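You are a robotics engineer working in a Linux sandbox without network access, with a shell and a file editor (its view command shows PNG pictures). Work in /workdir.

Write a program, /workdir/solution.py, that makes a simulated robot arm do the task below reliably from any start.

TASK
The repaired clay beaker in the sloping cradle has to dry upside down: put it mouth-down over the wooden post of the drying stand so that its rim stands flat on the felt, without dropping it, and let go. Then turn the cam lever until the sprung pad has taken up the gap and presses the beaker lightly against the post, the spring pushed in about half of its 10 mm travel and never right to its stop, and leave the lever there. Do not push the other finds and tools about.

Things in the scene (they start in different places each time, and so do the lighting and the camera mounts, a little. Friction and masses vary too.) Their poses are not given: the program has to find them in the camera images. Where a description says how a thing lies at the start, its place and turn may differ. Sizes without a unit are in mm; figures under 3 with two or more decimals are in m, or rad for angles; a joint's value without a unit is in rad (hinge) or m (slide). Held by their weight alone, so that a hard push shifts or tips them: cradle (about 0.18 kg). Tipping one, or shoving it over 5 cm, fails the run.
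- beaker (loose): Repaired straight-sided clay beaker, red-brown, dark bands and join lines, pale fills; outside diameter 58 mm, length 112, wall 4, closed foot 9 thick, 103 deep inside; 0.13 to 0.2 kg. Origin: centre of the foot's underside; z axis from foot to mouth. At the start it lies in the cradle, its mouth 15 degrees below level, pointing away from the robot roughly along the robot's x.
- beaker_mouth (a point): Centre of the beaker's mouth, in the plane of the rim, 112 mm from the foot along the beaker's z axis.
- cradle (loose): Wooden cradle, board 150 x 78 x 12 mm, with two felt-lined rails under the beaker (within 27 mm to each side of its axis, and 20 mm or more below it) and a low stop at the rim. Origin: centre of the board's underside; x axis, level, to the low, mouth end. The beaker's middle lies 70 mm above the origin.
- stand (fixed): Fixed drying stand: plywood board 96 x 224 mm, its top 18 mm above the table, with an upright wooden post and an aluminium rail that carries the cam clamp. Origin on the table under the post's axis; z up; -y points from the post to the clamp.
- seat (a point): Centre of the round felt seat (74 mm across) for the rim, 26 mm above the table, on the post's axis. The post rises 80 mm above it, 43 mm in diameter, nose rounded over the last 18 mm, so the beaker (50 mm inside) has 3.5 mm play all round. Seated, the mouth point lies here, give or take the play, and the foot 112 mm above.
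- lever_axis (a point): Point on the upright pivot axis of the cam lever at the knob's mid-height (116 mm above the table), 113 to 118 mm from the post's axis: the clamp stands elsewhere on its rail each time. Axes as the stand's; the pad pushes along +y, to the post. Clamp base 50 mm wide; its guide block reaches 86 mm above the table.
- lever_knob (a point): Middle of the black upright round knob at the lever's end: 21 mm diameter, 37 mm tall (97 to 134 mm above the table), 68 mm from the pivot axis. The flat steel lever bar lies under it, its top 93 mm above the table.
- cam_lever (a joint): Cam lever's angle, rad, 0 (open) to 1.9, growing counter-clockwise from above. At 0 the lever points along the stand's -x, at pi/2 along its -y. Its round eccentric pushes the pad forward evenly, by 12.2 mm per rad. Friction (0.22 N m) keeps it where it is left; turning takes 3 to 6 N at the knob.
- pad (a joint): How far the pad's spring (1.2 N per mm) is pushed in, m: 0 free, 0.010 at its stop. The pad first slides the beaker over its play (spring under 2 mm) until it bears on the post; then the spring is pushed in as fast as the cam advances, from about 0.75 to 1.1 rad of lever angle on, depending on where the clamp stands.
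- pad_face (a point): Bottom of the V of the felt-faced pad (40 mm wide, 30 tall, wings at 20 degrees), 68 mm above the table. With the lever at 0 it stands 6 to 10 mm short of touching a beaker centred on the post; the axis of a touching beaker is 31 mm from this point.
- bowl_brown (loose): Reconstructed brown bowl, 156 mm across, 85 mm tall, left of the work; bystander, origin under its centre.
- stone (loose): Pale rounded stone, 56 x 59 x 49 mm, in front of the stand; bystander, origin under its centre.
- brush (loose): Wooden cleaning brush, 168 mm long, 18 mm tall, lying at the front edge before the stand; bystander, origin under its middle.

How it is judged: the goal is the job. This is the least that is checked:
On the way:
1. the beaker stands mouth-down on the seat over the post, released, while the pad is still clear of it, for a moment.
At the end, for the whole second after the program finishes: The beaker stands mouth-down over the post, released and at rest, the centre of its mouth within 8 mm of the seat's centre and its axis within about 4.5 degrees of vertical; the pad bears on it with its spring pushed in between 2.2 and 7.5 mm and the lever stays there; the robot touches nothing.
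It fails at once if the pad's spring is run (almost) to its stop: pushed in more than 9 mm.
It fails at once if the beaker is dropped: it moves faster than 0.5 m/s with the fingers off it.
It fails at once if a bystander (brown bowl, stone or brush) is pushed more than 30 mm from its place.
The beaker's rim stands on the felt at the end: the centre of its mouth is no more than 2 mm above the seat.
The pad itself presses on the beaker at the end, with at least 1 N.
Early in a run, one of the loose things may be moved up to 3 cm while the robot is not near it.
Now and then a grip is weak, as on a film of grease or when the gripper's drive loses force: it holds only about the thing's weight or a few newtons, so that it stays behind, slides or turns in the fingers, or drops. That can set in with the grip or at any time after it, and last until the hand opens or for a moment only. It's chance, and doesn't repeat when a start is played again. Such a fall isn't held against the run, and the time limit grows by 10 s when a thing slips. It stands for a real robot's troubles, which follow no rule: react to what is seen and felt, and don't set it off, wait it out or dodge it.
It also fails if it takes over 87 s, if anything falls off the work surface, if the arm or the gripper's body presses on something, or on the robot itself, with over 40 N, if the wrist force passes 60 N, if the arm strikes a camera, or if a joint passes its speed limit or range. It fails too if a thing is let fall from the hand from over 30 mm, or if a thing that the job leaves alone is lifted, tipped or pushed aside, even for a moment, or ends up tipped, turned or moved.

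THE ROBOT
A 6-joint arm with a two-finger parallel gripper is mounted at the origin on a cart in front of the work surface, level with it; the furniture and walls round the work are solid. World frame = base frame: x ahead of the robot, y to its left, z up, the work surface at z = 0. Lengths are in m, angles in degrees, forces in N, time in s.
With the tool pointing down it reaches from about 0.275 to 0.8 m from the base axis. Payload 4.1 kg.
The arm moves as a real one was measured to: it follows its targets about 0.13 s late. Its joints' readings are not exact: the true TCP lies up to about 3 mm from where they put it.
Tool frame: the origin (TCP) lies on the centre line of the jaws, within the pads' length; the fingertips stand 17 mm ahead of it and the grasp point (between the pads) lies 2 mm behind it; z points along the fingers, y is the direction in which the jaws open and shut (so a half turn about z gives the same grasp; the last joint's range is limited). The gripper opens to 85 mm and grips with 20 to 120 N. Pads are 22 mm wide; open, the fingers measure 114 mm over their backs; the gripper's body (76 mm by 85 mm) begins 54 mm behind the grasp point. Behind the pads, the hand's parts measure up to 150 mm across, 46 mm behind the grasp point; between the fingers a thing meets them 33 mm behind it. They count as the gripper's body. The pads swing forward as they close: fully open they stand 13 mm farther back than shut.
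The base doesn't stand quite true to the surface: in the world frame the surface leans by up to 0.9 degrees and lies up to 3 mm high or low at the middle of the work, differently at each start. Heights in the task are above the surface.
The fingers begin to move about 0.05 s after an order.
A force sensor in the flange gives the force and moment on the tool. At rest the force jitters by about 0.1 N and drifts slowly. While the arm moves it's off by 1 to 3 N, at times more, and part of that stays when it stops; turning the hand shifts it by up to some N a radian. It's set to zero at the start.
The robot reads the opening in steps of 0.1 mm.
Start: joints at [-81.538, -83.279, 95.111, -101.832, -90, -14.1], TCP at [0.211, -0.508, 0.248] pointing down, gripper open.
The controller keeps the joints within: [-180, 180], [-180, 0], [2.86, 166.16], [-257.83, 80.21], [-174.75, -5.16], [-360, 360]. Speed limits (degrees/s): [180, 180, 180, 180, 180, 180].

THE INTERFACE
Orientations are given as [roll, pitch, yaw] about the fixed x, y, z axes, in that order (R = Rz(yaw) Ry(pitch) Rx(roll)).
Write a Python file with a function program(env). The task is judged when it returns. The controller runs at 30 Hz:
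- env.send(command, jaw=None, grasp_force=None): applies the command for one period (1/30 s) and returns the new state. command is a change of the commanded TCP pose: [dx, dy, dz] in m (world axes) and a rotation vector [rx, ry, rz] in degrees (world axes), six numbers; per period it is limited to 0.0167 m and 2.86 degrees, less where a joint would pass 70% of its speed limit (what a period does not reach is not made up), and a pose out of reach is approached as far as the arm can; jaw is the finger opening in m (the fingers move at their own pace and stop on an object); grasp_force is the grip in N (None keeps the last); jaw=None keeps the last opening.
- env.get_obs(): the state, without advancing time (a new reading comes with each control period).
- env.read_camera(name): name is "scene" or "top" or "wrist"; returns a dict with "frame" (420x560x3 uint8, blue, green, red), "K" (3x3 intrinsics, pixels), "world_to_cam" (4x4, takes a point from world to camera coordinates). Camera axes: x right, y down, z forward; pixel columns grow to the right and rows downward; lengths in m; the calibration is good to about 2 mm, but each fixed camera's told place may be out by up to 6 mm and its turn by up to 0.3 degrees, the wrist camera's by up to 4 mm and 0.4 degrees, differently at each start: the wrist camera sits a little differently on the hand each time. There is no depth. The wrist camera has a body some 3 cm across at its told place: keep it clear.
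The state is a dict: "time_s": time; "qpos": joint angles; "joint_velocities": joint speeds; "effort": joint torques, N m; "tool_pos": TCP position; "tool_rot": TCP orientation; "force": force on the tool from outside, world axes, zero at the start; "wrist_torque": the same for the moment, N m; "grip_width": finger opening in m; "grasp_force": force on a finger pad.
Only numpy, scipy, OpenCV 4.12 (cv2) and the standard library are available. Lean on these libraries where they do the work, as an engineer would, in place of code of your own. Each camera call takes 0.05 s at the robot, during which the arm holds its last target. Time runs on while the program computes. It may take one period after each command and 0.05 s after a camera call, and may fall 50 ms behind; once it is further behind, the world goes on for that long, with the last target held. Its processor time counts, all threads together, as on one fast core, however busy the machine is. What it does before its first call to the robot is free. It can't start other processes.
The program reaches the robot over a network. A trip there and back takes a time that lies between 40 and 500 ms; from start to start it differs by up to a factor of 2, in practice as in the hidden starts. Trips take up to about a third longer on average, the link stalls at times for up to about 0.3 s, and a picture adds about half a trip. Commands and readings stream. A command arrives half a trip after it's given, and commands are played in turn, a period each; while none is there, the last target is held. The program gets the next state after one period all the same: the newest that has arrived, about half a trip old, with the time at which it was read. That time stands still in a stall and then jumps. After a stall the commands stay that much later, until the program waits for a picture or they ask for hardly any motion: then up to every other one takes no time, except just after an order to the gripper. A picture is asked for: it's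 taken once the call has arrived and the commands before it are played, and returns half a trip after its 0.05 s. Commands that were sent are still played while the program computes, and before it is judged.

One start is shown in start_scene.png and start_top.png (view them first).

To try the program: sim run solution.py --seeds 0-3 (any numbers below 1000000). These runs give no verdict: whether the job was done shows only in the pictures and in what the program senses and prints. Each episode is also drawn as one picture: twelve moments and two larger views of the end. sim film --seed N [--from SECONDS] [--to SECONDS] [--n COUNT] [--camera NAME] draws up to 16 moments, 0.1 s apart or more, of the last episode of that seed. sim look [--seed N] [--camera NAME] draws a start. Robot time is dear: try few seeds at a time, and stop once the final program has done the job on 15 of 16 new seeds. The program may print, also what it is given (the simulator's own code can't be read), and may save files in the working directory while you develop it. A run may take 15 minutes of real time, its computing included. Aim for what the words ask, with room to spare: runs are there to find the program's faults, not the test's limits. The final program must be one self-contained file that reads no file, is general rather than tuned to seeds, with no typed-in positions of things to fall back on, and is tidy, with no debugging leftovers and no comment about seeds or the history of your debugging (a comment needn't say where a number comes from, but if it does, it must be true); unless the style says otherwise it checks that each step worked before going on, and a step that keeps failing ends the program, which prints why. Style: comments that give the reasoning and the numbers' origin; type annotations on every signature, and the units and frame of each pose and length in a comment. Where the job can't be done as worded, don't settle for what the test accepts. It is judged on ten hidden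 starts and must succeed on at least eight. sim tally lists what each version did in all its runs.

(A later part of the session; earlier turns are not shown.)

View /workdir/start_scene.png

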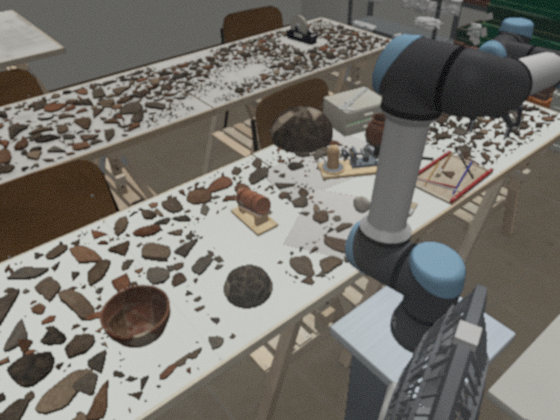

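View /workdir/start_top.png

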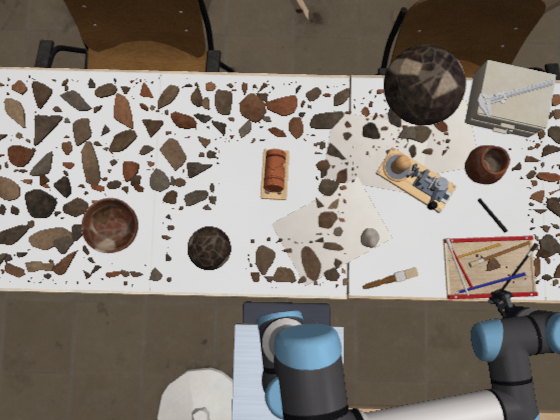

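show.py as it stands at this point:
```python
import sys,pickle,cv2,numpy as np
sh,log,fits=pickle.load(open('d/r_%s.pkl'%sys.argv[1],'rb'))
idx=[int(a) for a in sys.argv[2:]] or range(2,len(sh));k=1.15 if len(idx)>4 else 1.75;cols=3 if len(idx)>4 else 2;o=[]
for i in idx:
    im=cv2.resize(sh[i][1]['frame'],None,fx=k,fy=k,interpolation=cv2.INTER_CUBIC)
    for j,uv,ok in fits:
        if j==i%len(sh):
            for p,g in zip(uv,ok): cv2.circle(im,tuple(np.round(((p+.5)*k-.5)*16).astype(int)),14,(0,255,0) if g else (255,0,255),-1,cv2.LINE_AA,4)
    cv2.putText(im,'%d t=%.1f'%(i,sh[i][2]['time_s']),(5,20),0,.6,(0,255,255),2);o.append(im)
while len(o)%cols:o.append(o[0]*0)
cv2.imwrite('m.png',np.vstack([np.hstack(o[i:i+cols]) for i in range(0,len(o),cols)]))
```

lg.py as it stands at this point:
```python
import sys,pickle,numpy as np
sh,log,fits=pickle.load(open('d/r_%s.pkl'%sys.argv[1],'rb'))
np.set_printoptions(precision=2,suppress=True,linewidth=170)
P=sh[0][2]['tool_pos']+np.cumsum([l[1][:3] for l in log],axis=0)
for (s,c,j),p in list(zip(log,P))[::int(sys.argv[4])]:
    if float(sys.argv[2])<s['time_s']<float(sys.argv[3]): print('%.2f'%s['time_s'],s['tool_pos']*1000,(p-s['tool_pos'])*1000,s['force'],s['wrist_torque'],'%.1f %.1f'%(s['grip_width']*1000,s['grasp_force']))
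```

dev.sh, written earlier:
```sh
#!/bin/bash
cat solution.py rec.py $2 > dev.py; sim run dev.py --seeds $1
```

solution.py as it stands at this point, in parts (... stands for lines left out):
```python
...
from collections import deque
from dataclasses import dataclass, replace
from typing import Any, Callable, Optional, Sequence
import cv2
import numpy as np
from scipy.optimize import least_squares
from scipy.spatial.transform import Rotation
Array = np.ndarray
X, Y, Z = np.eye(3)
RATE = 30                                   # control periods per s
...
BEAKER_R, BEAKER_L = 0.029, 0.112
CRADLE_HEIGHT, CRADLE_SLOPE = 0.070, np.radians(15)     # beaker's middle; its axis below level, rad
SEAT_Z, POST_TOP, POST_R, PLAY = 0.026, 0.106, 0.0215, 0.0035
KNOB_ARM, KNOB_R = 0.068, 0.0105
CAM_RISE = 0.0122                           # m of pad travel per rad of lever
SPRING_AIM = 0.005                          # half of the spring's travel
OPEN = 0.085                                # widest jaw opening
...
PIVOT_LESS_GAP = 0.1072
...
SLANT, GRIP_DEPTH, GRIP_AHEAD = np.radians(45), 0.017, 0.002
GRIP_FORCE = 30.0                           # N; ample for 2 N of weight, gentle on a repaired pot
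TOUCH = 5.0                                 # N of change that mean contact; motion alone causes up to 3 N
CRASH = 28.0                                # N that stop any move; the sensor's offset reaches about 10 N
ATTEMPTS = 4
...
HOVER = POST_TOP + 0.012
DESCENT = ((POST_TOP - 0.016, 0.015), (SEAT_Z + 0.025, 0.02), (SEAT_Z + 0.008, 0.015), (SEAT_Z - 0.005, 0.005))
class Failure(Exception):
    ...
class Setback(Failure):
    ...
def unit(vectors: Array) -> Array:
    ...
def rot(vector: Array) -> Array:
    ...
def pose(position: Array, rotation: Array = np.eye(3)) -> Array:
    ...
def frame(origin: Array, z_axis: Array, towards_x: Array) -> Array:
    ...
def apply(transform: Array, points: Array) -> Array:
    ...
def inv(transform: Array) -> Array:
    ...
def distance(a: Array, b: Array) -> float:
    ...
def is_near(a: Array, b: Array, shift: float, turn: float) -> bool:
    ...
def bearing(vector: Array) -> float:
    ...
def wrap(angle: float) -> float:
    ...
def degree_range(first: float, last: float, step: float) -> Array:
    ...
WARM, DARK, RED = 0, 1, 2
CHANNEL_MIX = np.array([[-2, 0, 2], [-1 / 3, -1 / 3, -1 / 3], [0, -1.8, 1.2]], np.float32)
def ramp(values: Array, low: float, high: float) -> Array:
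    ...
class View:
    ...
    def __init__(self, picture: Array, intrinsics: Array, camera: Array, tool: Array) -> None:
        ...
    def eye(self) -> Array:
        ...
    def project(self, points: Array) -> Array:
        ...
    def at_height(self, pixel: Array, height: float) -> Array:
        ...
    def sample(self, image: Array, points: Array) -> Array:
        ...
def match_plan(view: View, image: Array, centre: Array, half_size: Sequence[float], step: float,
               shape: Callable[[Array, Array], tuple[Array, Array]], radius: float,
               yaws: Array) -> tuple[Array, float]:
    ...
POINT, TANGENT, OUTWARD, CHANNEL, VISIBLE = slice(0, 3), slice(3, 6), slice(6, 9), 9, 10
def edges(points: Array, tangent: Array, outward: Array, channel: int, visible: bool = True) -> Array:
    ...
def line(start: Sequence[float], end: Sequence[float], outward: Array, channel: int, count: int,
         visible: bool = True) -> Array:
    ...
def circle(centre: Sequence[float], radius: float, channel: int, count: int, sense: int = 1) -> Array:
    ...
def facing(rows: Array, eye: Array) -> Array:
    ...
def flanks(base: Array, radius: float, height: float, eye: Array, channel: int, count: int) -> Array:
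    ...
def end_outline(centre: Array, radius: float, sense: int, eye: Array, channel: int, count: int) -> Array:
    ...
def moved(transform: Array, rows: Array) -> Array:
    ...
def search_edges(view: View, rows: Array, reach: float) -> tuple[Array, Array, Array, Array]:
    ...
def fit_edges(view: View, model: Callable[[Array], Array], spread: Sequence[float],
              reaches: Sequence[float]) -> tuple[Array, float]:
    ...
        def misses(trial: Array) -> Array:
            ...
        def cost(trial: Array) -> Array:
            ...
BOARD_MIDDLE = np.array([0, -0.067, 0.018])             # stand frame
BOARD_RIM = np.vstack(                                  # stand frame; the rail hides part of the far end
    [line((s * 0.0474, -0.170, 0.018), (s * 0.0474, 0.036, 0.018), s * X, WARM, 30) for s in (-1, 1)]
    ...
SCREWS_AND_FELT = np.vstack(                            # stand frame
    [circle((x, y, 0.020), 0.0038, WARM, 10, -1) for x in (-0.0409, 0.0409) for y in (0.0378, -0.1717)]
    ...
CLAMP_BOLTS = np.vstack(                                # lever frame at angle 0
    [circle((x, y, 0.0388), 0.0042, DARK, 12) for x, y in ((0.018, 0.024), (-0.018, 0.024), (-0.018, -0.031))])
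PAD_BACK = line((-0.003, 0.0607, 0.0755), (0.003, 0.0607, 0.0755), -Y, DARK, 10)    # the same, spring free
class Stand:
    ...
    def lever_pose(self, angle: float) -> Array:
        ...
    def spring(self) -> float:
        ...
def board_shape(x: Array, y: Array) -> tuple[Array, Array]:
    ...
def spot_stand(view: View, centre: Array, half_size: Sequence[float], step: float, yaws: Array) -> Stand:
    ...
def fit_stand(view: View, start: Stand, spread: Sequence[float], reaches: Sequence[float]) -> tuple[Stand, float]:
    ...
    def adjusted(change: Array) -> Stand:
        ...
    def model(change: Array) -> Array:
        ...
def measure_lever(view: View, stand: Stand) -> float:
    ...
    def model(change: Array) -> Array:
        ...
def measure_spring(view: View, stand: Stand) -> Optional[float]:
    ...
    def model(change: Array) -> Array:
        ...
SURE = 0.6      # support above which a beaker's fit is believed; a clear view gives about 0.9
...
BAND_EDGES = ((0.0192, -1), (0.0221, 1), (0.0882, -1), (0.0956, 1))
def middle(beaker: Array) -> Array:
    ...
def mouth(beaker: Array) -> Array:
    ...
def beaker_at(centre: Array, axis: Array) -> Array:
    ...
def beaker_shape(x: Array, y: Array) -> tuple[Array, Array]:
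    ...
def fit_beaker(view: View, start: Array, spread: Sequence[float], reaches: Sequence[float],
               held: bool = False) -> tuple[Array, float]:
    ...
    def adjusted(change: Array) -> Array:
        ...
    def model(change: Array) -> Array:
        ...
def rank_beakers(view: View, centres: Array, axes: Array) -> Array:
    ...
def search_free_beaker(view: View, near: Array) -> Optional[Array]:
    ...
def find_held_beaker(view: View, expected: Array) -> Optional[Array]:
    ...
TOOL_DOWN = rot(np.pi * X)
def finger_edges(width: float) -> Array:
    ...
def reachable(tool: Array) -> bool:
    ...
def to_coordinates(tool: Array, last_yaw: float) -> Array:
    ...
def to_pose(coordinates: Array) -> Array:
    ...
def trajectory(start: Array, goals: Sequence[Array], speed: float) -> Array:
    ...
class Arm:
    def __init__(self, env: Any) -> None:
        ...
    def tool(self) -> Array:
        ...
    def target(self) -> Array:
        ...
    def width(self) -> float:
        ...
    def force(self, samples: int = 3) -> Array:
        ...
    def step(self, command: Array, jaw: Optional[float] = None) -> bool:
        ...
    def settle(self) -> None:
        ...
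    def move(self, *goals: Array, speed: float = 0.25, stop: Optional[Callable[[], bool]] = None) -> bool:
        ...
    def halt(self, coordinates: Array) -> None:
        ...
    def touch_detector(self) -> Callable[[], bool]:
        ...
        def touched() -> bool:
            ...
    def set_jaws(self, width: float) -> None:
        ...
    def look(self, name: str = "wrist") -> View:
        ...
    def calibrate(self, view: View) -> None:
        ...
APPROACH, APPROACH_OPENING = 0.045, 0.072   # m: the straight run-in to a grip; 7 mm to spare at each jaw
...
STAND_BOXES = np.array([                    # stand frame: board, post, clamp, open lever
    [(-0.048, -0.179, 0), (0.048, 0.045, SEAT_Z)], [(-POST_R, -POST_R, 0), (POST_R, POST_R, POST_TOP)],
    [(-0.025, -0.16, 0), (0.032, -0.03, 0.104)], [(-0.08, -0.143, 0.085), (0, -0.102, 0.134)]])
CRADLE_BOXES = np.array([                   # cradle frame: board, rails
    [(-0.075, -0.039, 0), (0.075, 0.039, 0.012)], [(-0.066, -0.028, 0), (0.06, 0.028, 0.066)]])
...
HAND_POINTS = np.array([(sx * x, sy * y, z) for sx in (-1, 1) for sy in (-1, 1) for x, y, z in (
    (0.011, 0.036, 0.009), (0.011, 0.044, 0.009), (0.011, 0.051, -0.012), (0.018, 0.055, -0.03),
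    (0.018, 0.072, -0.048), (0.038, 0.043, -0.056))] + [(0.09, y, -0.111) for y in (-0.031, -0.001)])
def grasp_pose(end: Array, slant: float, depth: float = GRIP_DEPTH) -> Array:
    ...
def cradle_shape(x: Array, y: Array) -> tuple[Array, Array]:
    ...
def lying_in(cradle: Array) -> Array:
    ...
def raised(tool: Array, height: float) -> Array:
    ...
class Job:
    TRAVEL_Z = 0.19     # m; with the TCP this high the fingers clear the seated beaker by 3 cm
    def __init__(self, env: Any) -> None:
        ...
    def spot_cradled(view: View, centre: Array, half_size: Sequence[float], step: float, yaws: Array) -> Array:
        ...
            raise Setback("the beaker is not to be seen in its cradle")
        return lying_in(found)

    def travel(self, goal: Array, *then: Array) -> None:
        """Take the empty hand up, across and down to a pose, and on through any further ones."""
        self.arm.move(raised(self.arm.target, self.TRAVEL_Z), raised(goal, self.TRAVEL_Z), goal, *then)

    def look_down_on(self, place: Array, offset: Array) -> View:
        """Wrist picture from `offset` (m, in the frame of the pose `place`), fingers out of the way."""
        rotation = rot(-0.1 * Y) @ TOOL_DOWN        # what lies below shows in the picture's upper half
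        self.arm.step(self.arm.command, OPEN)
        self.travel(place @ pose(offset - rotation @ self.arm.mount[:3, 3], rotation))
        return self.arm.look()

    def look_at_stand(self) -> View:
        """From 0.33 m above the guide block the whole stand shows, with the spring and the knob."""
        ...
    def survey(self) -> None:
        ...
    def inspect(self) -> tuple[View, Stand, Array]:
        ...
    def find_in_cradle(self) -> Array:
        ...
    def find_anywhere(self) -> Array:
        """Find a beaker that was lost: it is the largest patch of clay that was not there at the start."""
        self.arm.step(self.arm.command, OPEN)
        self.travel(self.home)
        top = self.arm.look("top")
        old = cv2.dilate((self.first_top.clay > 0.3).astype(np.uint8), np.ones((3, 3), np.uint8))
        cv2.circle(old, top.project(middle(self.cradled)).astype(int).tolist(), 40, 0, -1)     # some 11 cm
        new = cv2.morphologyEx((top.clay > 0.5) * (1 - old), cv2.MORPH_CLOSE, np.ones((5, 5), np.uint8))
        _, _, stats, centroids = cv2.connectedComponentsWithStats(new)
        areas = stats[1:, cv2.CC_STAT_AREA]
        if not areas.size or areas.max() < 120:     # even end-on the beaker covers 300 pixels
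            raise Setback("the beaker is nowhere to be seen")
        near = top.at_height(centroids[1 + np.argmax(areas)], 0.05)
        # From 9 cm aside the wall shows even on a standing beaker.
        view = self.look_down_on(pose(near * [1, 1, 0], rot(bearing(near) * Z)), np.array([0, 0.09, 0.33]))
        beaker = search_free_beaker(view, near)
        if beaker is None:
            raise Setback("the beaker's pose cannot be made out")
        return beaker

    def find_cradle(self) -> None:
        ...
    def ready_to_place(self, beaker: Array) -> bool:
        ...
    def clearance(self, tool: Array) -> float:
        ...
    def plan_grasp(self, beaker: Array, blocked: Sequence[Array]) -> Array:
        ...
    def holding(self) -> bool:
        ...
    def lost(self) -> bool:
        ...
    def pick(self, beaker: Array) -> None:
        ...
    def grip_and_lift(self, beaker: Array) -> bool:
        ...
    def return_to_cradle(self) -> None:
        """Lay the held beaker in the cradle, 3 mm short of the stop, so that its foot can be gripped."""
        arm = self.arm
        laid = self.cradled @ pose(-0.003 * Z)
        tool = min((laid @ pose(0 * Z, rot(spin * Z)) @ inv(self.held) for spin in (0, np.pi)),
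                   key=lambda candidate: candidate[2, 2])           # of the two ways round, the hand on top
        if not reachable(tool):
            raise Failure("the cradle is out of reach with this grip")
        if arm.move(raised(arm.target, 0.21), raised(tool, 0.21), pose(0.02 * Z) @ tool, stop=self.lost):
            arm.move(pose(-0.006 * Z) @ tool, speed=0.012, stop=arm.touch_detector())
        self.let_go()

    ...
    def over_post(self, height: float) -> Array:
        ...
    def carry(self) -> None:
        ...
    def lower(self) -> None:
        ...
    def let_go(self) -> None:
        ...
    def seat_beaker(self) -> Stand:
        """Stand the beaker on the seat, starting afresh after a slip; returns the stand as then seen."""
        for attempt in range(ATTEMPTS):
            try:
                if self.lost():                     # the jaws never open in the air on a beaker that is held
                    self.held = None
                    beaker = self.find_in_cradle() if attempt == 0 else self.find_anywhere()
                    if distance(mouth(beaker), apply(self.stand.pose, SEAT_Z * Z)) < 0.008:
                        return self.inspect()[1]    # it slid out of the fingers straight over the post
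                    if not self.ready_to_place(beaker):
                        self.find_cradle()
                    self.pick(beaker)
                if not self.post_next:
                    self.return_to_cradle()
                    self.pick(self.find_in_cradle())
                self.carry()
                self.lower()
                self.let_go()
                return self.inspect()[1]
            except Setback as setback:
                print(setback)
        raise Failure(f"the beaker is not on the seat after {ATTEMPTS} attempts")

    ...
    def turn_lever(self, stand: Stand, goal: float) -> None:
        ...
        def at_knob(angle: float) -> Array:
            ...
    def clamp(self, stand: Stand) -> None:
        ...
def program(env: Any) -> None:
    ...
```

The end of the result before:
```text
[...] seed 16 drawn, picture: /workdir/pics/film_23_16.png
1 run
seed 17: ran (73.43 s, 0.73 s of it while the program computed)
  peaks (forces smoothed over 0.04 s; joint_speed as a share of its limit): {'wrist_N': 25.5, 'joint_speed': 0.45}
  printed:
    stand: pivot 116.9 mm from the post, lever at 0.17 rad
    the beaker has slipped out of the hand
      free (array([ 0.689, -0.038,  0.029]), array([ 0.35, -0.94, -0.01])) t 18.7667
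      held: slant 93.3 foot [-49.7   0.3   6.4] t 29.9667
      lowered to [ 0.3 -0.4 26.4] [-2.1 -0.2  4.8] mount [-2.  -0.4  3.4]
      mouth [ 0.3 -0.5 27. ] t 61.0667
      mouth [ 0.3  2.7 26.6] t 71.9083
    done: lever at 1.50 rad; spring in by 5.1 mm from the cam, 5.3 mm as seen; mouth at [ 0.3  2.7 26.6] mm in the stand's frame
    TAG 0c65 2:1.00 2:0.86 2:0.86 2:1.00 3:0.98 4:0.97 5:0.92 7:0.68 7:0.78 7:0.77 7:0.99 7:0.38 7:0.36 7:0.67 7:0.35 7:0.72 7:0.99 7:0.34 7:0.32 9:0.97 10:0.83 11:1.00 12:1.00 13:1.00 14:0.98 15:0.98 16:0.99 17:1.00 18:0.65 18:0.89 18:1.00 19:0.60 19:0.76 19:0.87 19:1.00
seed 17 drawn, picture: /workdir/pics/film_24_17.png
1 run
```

```bash
cd /workdir; cat > pk.py <<'E'
import sys,pickle,numpy as np
np.set_printoptions(precision=1,suppress=True,linewidth=170)
for t in sys.argv[1:]:
    sh,log,fits=pickle.load(open('d/r_%s.pkl'%t,'rb'));F=np.array([l[0]['force'] for l in log]);last=-99;print(t,[round(s[2]['time_s'],1) for s in sh])
    for i in range(20,len(F)-8):
        d=np.linalg.norm(F[i]-np.median(F[i-20:i-5],axis=0))
        if d>8 and i-last>20:
            j=i+np.argmax(np.linalg.norm(F[i:i+8]-F[i-8],axis=1));last=i;s=log[j][0];print('  ',round(s['time_s'],2),s['tool_pos']*1000,F[j]-F[i-8],round(s['grip_width']*1000,1))
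E
python3 pk.py b886 e4d8 0c65; python3 show.py e4d8 7 8 9 10 11 12
```

View /workdir/m.png

```text
b886 [0.1, 0.2, 2.4, 5.5, 6.5, 11.0, 16.1, 19.7, 21.5, 27.8, 32.4, 43.2, 44.1, 48.7, 51.8, 54.5, 57.3, 59.2, 65.5, 76.2]
   39.67 [552.1 101.2  75. ] [-4.1 -1.7 31.1] 57.3
   40.34 [551.3 101.2  75.8] [-1.6 -0.6  0. ] 85.0
   61.51 [ 589.3 -294.1  127.1] [-2.   2.6 10.5] 57.1
e4d8 [0.1, 0.2, 2.4, 5.1, 6.1, 11.1, 16.2, 19.1, 21.0, 25.4, 30.0, 38.8, 39.8, 44.5, 47.5, 50.2, 53.0, 55.0, 61.3, 72.0]
   35.27 [598.1  40.9  67.4] [-5.1 -8.4 27.8] 57.3
   35.87 [597.4  41.8  68.7] [-0.3  0.6  2.3] 84.1
   57.22 [ 541.4 -280.1  116.3] [-1.1  3.  10.6] 57.4
0c65 [0.1, 0.2, 2.4, 4.9, 5.9, 10.5, 15.3, 18.9, 20.8, 25.4, 30.1, 38.9, 39.8, 44.4, 47.0, 49.8, 52.6, 54.5, 61.2, 72.0]
   35.44 [497.5   4.7  75.9] [-5.   3.6 28.1] 57.3
   57.11 [ 598.1 -313.   119.2] [-4.7  1.9 15.5] 57.1
```

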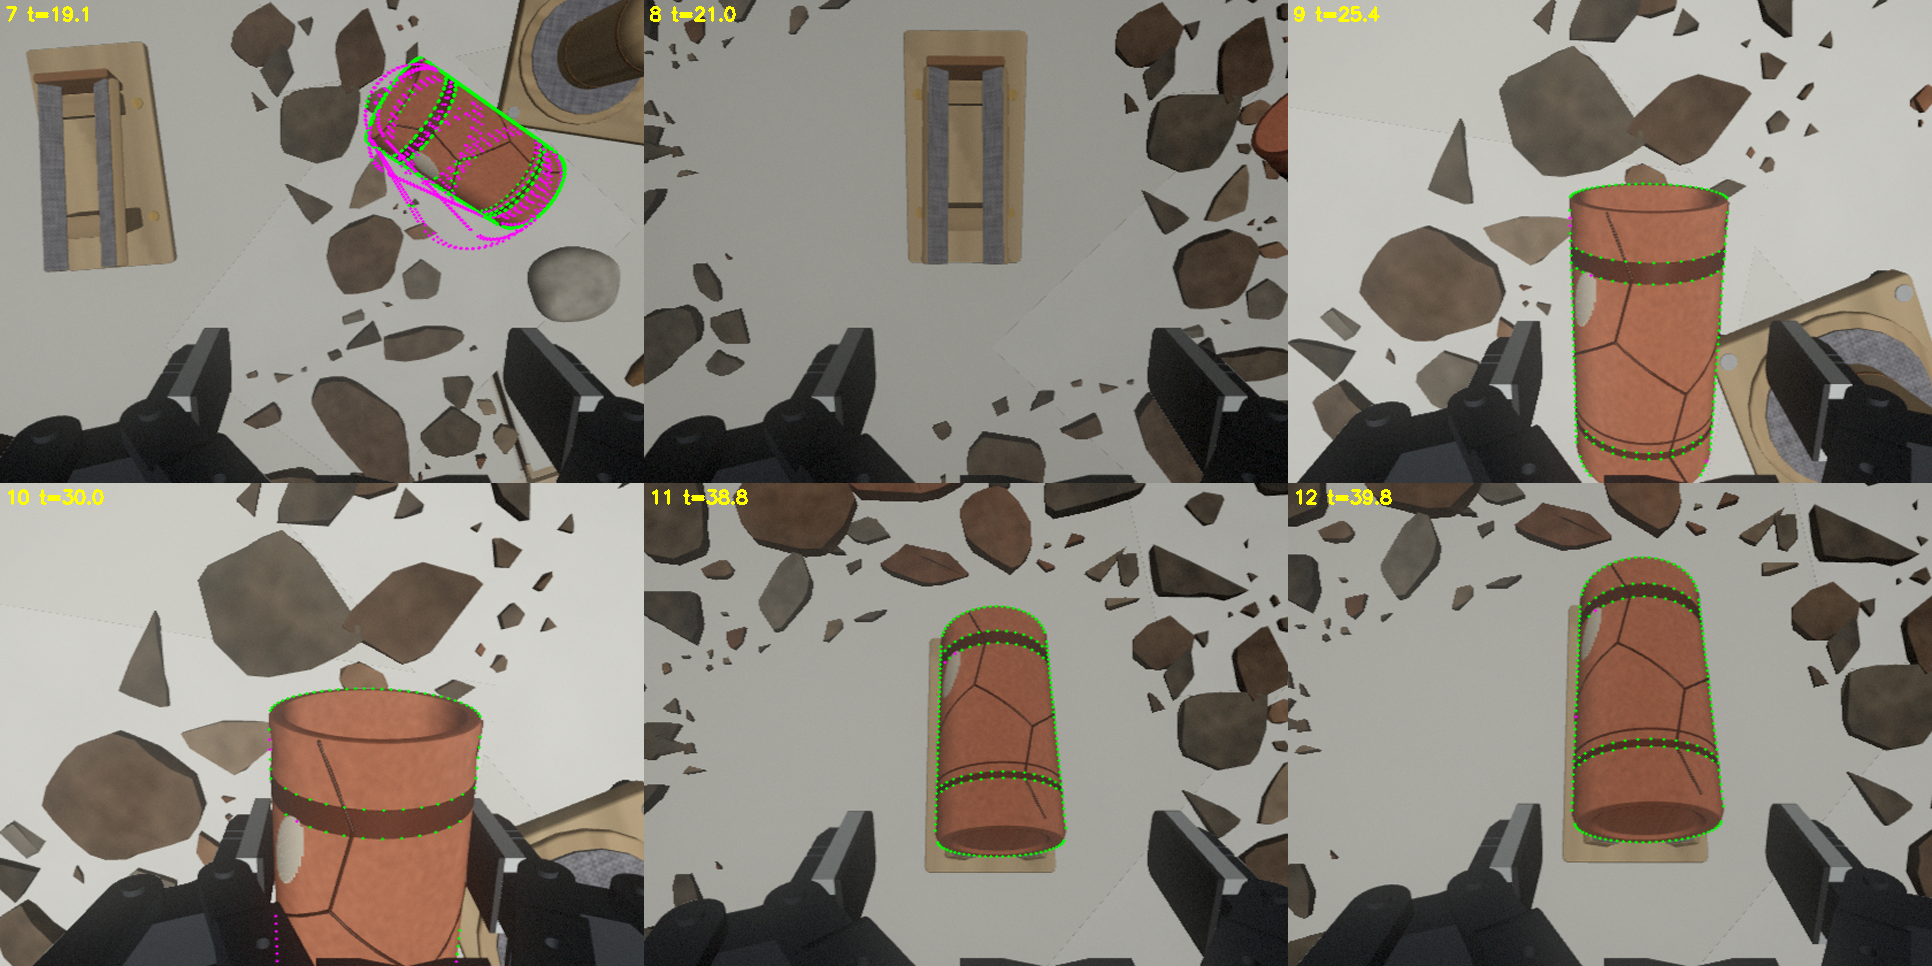

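```bash
cd /workdir; python3 - <<'E'
s=open('solution.py').read()
def rep(a,b):
    global s
    assert s.count(a)==1,a
    s=s.replace(a,b)
rep("pose(0.02 * Z) @ tool, stop=self.lost):\n            arm.move(pose(-0.006 * Z) @ tool, speed=0.012,","pose(0.008 * Z) @ tool, stop=self.lost):\n            arm.move(pose(-0.006 * Z) @ tool, speed=0.005,")
rep('''    def look_down_on(self, place: Array, offset: Array) -> View:
        """Wrist picture from `offset` (m, in the frame of the pose `place`), fingers out of the way."""
        rotation = rot(-0.1 * Y) @ TOOL_DOWN        # what lies below shows in the picture's upper half
''','''    def look_down_on(self, place: Array, offset: Array, pitch: float = -0.1) -> View:
        """Wrist picture with the camera at `offset` and the hand pitched, both in the frame `place`.

        At the usual pitch what lies straight below shows in the picture's upper half, above the fingers.
        """
        rotation = rot(pitch * Y) @ TOOL_DOWN
''')
rep('''        # From 9 cm aside the wall shows even on a standing beaker.
        view = self.look_down_on(pose(near * [1, 1, 0], rot(bearing(near) * Z)), np.array([0, 0.09, 0.33]))''','''        # Seen 30 degrees off the vertical, both bands show even on a standing beaker.
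        view = self.look_down_on(pose(near * [1, 1, 0], rot(bearing(near) * Z)), np.array([0.14, 0, 0.31]), 0.3)''')
rep("if distance(mouth(beaker), apply(self.stand.pose, SEAT_Z * Z)) < 0.008:","if distance(middle(beaker), apply(self.stand.pose, (SEAT_Z + BEAKER_L / 2) * Z)) < 0.01:")
open('solution.py','w').write(s)
E
cat > weak.sh <<'E'
#!/bin/bash
# usage: weak.sh seed start dur force : ease the jaws until the pad force is about that
cat > h.py <<F
_w = dict(t0=None, jaw=None, over=False)
def hook(s, c, jaw):
    if jaw == 0.048 and _w['t0'] is None: _w['t0'] = len(s.log)
    if _w['t0'] is None or _w['over']: return c, jaw
    t = (len(s.log) - _w['t0']) / 30; st = s.log[-1][0]
    if t < $2: return c, jaw
    if jaw is not None or t > $2 + $3 or st['grip_width'] < 0.055:
        _w['over'] = True; return c, jaw or 0.048
    if _w['jaw'] is None: _w['jaw'] = st['grip_width'] + 0.0008; _w['n'] = 0
    _w['n'] += 1
    if _w['n'] > 5: _w['jaw'] += (st['grasp_force'] - $4) / 27000 * 0.22
    return c, _w['jaw']
F
./dev.sh $1 h.py
E
chmod +x weak.sh; ./weak.sh 18 1.7 1.0 2.5; ./weak.sh 19 1.5 30 2.5; ./weak.sh 20 7.0 1.0 0.7
cat > h.py <<'E'
_carry = Job.carry
def _c(self):
    self.true = self.stand; self.stand = replace(self.stand, pose=self.stand.pose @ pose(np.array([0.006, 0.004, 0.003]))); _carry(self)
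Job.carry = _c
_lg = Job.let_go
def _l(self): self.stand = self.true; _lg(self)
Job.let_go = _l
E
./dev.sh 22 h.py
```

```text
seed 18: ran (39.96 s, 0.28 s of it while the program computed)
  peaks (forces smoothed over 0.04 s; joint_speed as a share of its limit): {'wrist_N': 9.92, 'joint_speed': 0.42}
  printed:
    stand: pivot 113.5 mm from the post, lever at 0.19 rad
      lowered to [ 0.2 -0.3 26. ] [-2.   0.   4.8] mount [ 2.7 -1.7  3.6]
      mouth [ 1.  -0.9 26.7] t 28.2833
      mouth [ 0.2  2.6 26.7] t 38.3917
    done: lever at 1.23 rad; spring in by 5.2 mm from the cam, 5.1 mm as seen; mouth at [ 0.2  2.6 26.7] mm in the stand's frame
    TAG f1af 2:1.00 2:0.85 2:0.87 2:1.00 3:0.97 4:0.98 5:0.93 6:0.87 7:0.88 8:0.93 9:0.98 10:0.65 10:0.77 10:1.00 11:0.60 11:0.85 11:1.00 11:1.00
seed 18 drawn, picture: /workdir/pics/film_25_18.png
1 run
seed 19: ran (47.9 s, 0.39 s of it while the program computed)
  peaks (forces smoothed over 0.04 s; joint_speed as a share of its limit): {'wrist_N': 8.32, 'joint_speed': 0.4}
  printed:
    stand: pivot 115.6 mm from the post, lever at 0.14 rad
      held: slant 36.3 foot [-12.7   0.1  -8.5] t 10.7833
    the beaker did not follow the hand; gripping it again
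      lowered to [ 0.1 -0.4 25.8] [-1.9  0.2  5. ] mount [1.5 0.9 0.8]
      mouth [ 2.  -0.3 27.5] t 35.875
      mouth [-0.   2.6 27. ] t 46.3667
    done: lever at 1.40 rad; spring in by 5.2 mm from the cam, 5.0 mm as seen; mouth at [-0.   2.6 27. ] mm in the stand's frame
    TAG c5a0 2:1.00 2:0.86 2:0.88 2:1.00 3:0.97 4:0.97 5:0.27 5:0.97 5:0.59 5:0.96 6:0.98 7:0.97 8:0.89 9:0.89 10:0.93 11:0.94 12:0.66 12:0.84 12:0.95 13:0.60 13:0.80 13:0.98 13:1.00
seed 19 drawn, picture: /workdir/pics/film_26_19.png
1 run
seed 20: ran (39.36 s, 0.28 s of it while the program computed)
  peaks (forces smoothed over 0.04 s; joint_speed as a share of its limit): {'wrist_N': 10.59, 'joint_speed': 0.47}
  printed:
    stand: pivot 115.9 mm from the post, lever at 0.01 rad
      lowered to [ 0.1 -0.1 26.3] [-1.2  1.2  5.8] mount [ 0.1 -1.3  2.2]
      mouth [-0.1  0.2 27.4] t 27.125
      mouth [ 0.   2.9 27. ] t 37.85
    done: lever at 1.42 rad; spring in by 5.1 mm from the cam, 5.2 mm as seen; mouth at [ 0.   2.9 27. ] mm in the stand's frame
    TAG d1ad 2:1.00 2:0.81 2:0.84 2:1.00 3:0.92 4:0.96 5:0.92 6:0.92 7:0.95 8:0.93 9:0.96 10:0.62 10:0.94 10:0.98 11:0.60 11:0.82 11:0.91 11:1.00
seed 20 drawn, picture: /workdir/pics/film_27_20.png
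1 run
seed 22: ran (44.78 s, 0.39 s of it while the program computed)
  peaks (forces smoothed over 0.04 s; joint_speed as a share of its limit): {'wrist_N': 11.44, 'joint_speed': 0.46}
  printed:
    stand: pivot 115.4 mm from the post, lever at 0.05 rad
    the beaker met something on the way down; giving way
    the beaker met something on the way down; giving way
      lowered to [-3.7 -1.6 23.2] [-4.1 -1.9  6.3] mount [ 1.8 -1.7 -0.4]
      mouth [ 2.6  1.4 27.1] t 32.7417
      mouth [ 0.4  2.4 26.6] t 43.25
    done: lever at 1.38 rad; spring in by 5.2 mm from the cam, 5.3 mm as seen; mouth at [ 0.4  2.4 26.6] mm in the stand's frame
    TAG d987 2:1.00 2:0.84 2:0.84 2:0.98 3:1.00 4:0.98 5:0.94 6:0.88 7:0.91 8:0.93 9:0.96 10:0.96 11:0.94 12:0.65 12:0.94 12:0.98 13:0.59 13:0.84 13:0.93 13:1.00
seed 22 drawn, picture: /workdir/pics/film_28_22.png
1 run
```

```bash
cd /workdir; python3 lg.py f1af 10.5 12.5 4 | awk '{print $1,$(NF-1),$NF}' | tr '\n' ';'; sed -i 's/+ 0.0008; /+ 0.00098; /; s/_w\[.n.\] > 5/_w["n"] > 4/' weak.sh; ./weak.sh 18 1.75 1.1 1.5; ./weak.sh 23 1.8 30 2.0; ./weak.sh 20 7.5 2.0 0.5
```

```text
10.63 57.7 31.8;10.77 57.7 32.2;10.89 57.7 32.2;11.03 57.7 32.2;11.17 57.7 32.2;11.46 57.7 32.2;11.60 57.7 32.2;11.72 57.7 32.2;11.87 57.7 32.2;11.99 58.3 15.1;12.13 58.6 9.0;12.27 58.8 4.9;12.40 58.9 2.7;seed 18: ran (77.35 s, 0.83 s of it while the program computed)
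  peaks (forces smoothed over 0.04 s; joint_speed as a share of its limit): {'wrist_N': 11.16, 'joint_speed': 0.47}
  printed:
    stand: pivot 113.6 mm from the post, lever at 0.19 rad
    the beaker has slipped out of the hand
      free (array([0.574, 0.021, 0.031]), array([-0.99,  0.13, -0.01])) t 20.1583
      lowered to [ 0.2 -0.3 26. ] [-1.8  0.7  4.9] mount [ 2.7 -1.7  3.6]
      mouth [ 1.  -0.6 26.9] t 65.7
      mouth [-0.   2.6 26.7] t 75.7667
    done: lever at 1.23 rad; spring in by 5.1 mm from the cam, 5.1 mm as seen; mouth at [-0.   2.6 26.7] mm in the stand's frame
    TAG f1af 2:1.00 2:0.85 2:0.87 2:1.00 3:0.97 4:0.97 5:0.93 7:0.73 7:1.00 7:0.73 7:1.00 7:1.00 7:0.77 7:0.34 7:0.33 7:0.70 7:0.77 7:0.39 7:0.37 9:0.99 10:0.91 11:1.00 12:1.00 13:0.99 14:0.89 15:0.90 16:0.95 17:0.98 18:0.65 18:0.75 18:1.00 19:0.60 19:0.81 19:1.00 19:1.00
seed 18 drawn, picture: /workdir/pics/film_29_18.png
1 run
seed 23: ran (82.58 s, 1.46 s of it while the program computed)
  peaks (forces smoothed over 0.04 s; joint_speed as a share of its limit): {'wrist_N': 9.93, 'joint_speed': 0.53}
  printed:
    stand: pivot 117.0 mm from the post, lever at 0.06 rad
      held: slant 41.5 foot [-11.9   0.1  -9.1] t 11.125
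      held None
      held: slant -21.4 foot [-9.8 -2.7 -2.3] t 17.2833
    the beaker has shifted in the fingers; lining it up again
      held None
    the beaker has slipped out of the hand
      free (array([0.558, 0.001, 0.032]), array([ 0.19, -0.98,  0.01])) t 28.0583
      lowered to [ 0.1 -0.1 26.9] [-1.8  1.   5.3] mount [ 1.1 -1.5  4.3]
      mouth [-0.3 -0.4 26.9] t 70.525
      mouth [ 0.1  2.8 27. ] t 81.0333
    done: lever at 1.51 rad; spring in by 5.1 mm from the cam, 5.0 mm as seen; mouth at [ 0.1  2.8 27. ] mm in the stand's frame
    TAG b880 2:1.00 2:0.83 2:0.84 2:1.00 3:1.00 4:0.98 5:0.96 6:0.11 6:0.00 6:0.00 6:0.10 7:0.20 7:0.61 7:0.59 7:0.59 8:0.06 8:0.15 8:0.06 8:0.05 10:1.00 10:0.68 10:0.36 10:0.36 10:0.68 10:1.00 10:0.36 10:0.36 10:0.66 10:1.00 10:0.76 10:1.00 12:1.00 13:0.93 14:1.00 15:1.00 16:1.00 17:0.98 18:0.99 19:0.97 20:0.99 21:0.62 21:0.94 21:1.00 22:0.61 22:0.84 22:1.00 22:1.00
seed 23 drawn, picture: /workdir/pics/film_30_23.png
1 run
seed 20: ran (39.94 s, 0.94 s of it while the program computed)
  peaks (forces smoothed over 0.04 s; joint_speed as a share of its limit): {'wrist_N': 8.9, 'joint_speed': 0.51}
  printed:
    stand: pivot 115.9 mm from the post, lever at 0.01 rad
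      held: slant 44.9 foot [-12.9   0.1  -8.3] t 10.6833
      held: slant 45.0 foot [4.8 0.2 8.4] t 18.7833
    the beaker has slipped out of the hand
      free (array([ 0.583, -0.262,  0.086]), array([ 0.01, -0.01, -1.  ])) t 25.65
      mouth [ 0.1  0.3 27.2] t 27.6583
      mouth [ 0.3  2.7 27. ] t 38.425
    done: lever at 1.42 rad; spring in by 5.1 mm from the cam, 5.3 mm as seen; mouth at [ 0.3  2.7 27. ] mm in the stand's frame
    TAG d1ad 2:1.00 2:0.81 2:0.85 2:1.00 3:0.92 4:0.95 5:0.95 6:0.95 7:0.98 8:0.41 8:0.99 8:0.99 8:0.99 10:0.95 10:0.82 10:0.95 10:0.80 10:0.95 10:0.80 10:0.95 10:0.80 10:0.95 10:0.79 10:0.32 10:0.29 11:0.61 11:0.94 11:0.98 12:0.58 12:0.80 12:0.91 12:1.00
seed 20 drawn, picture: /workdir/pics/film_31_20.png
1 run
```

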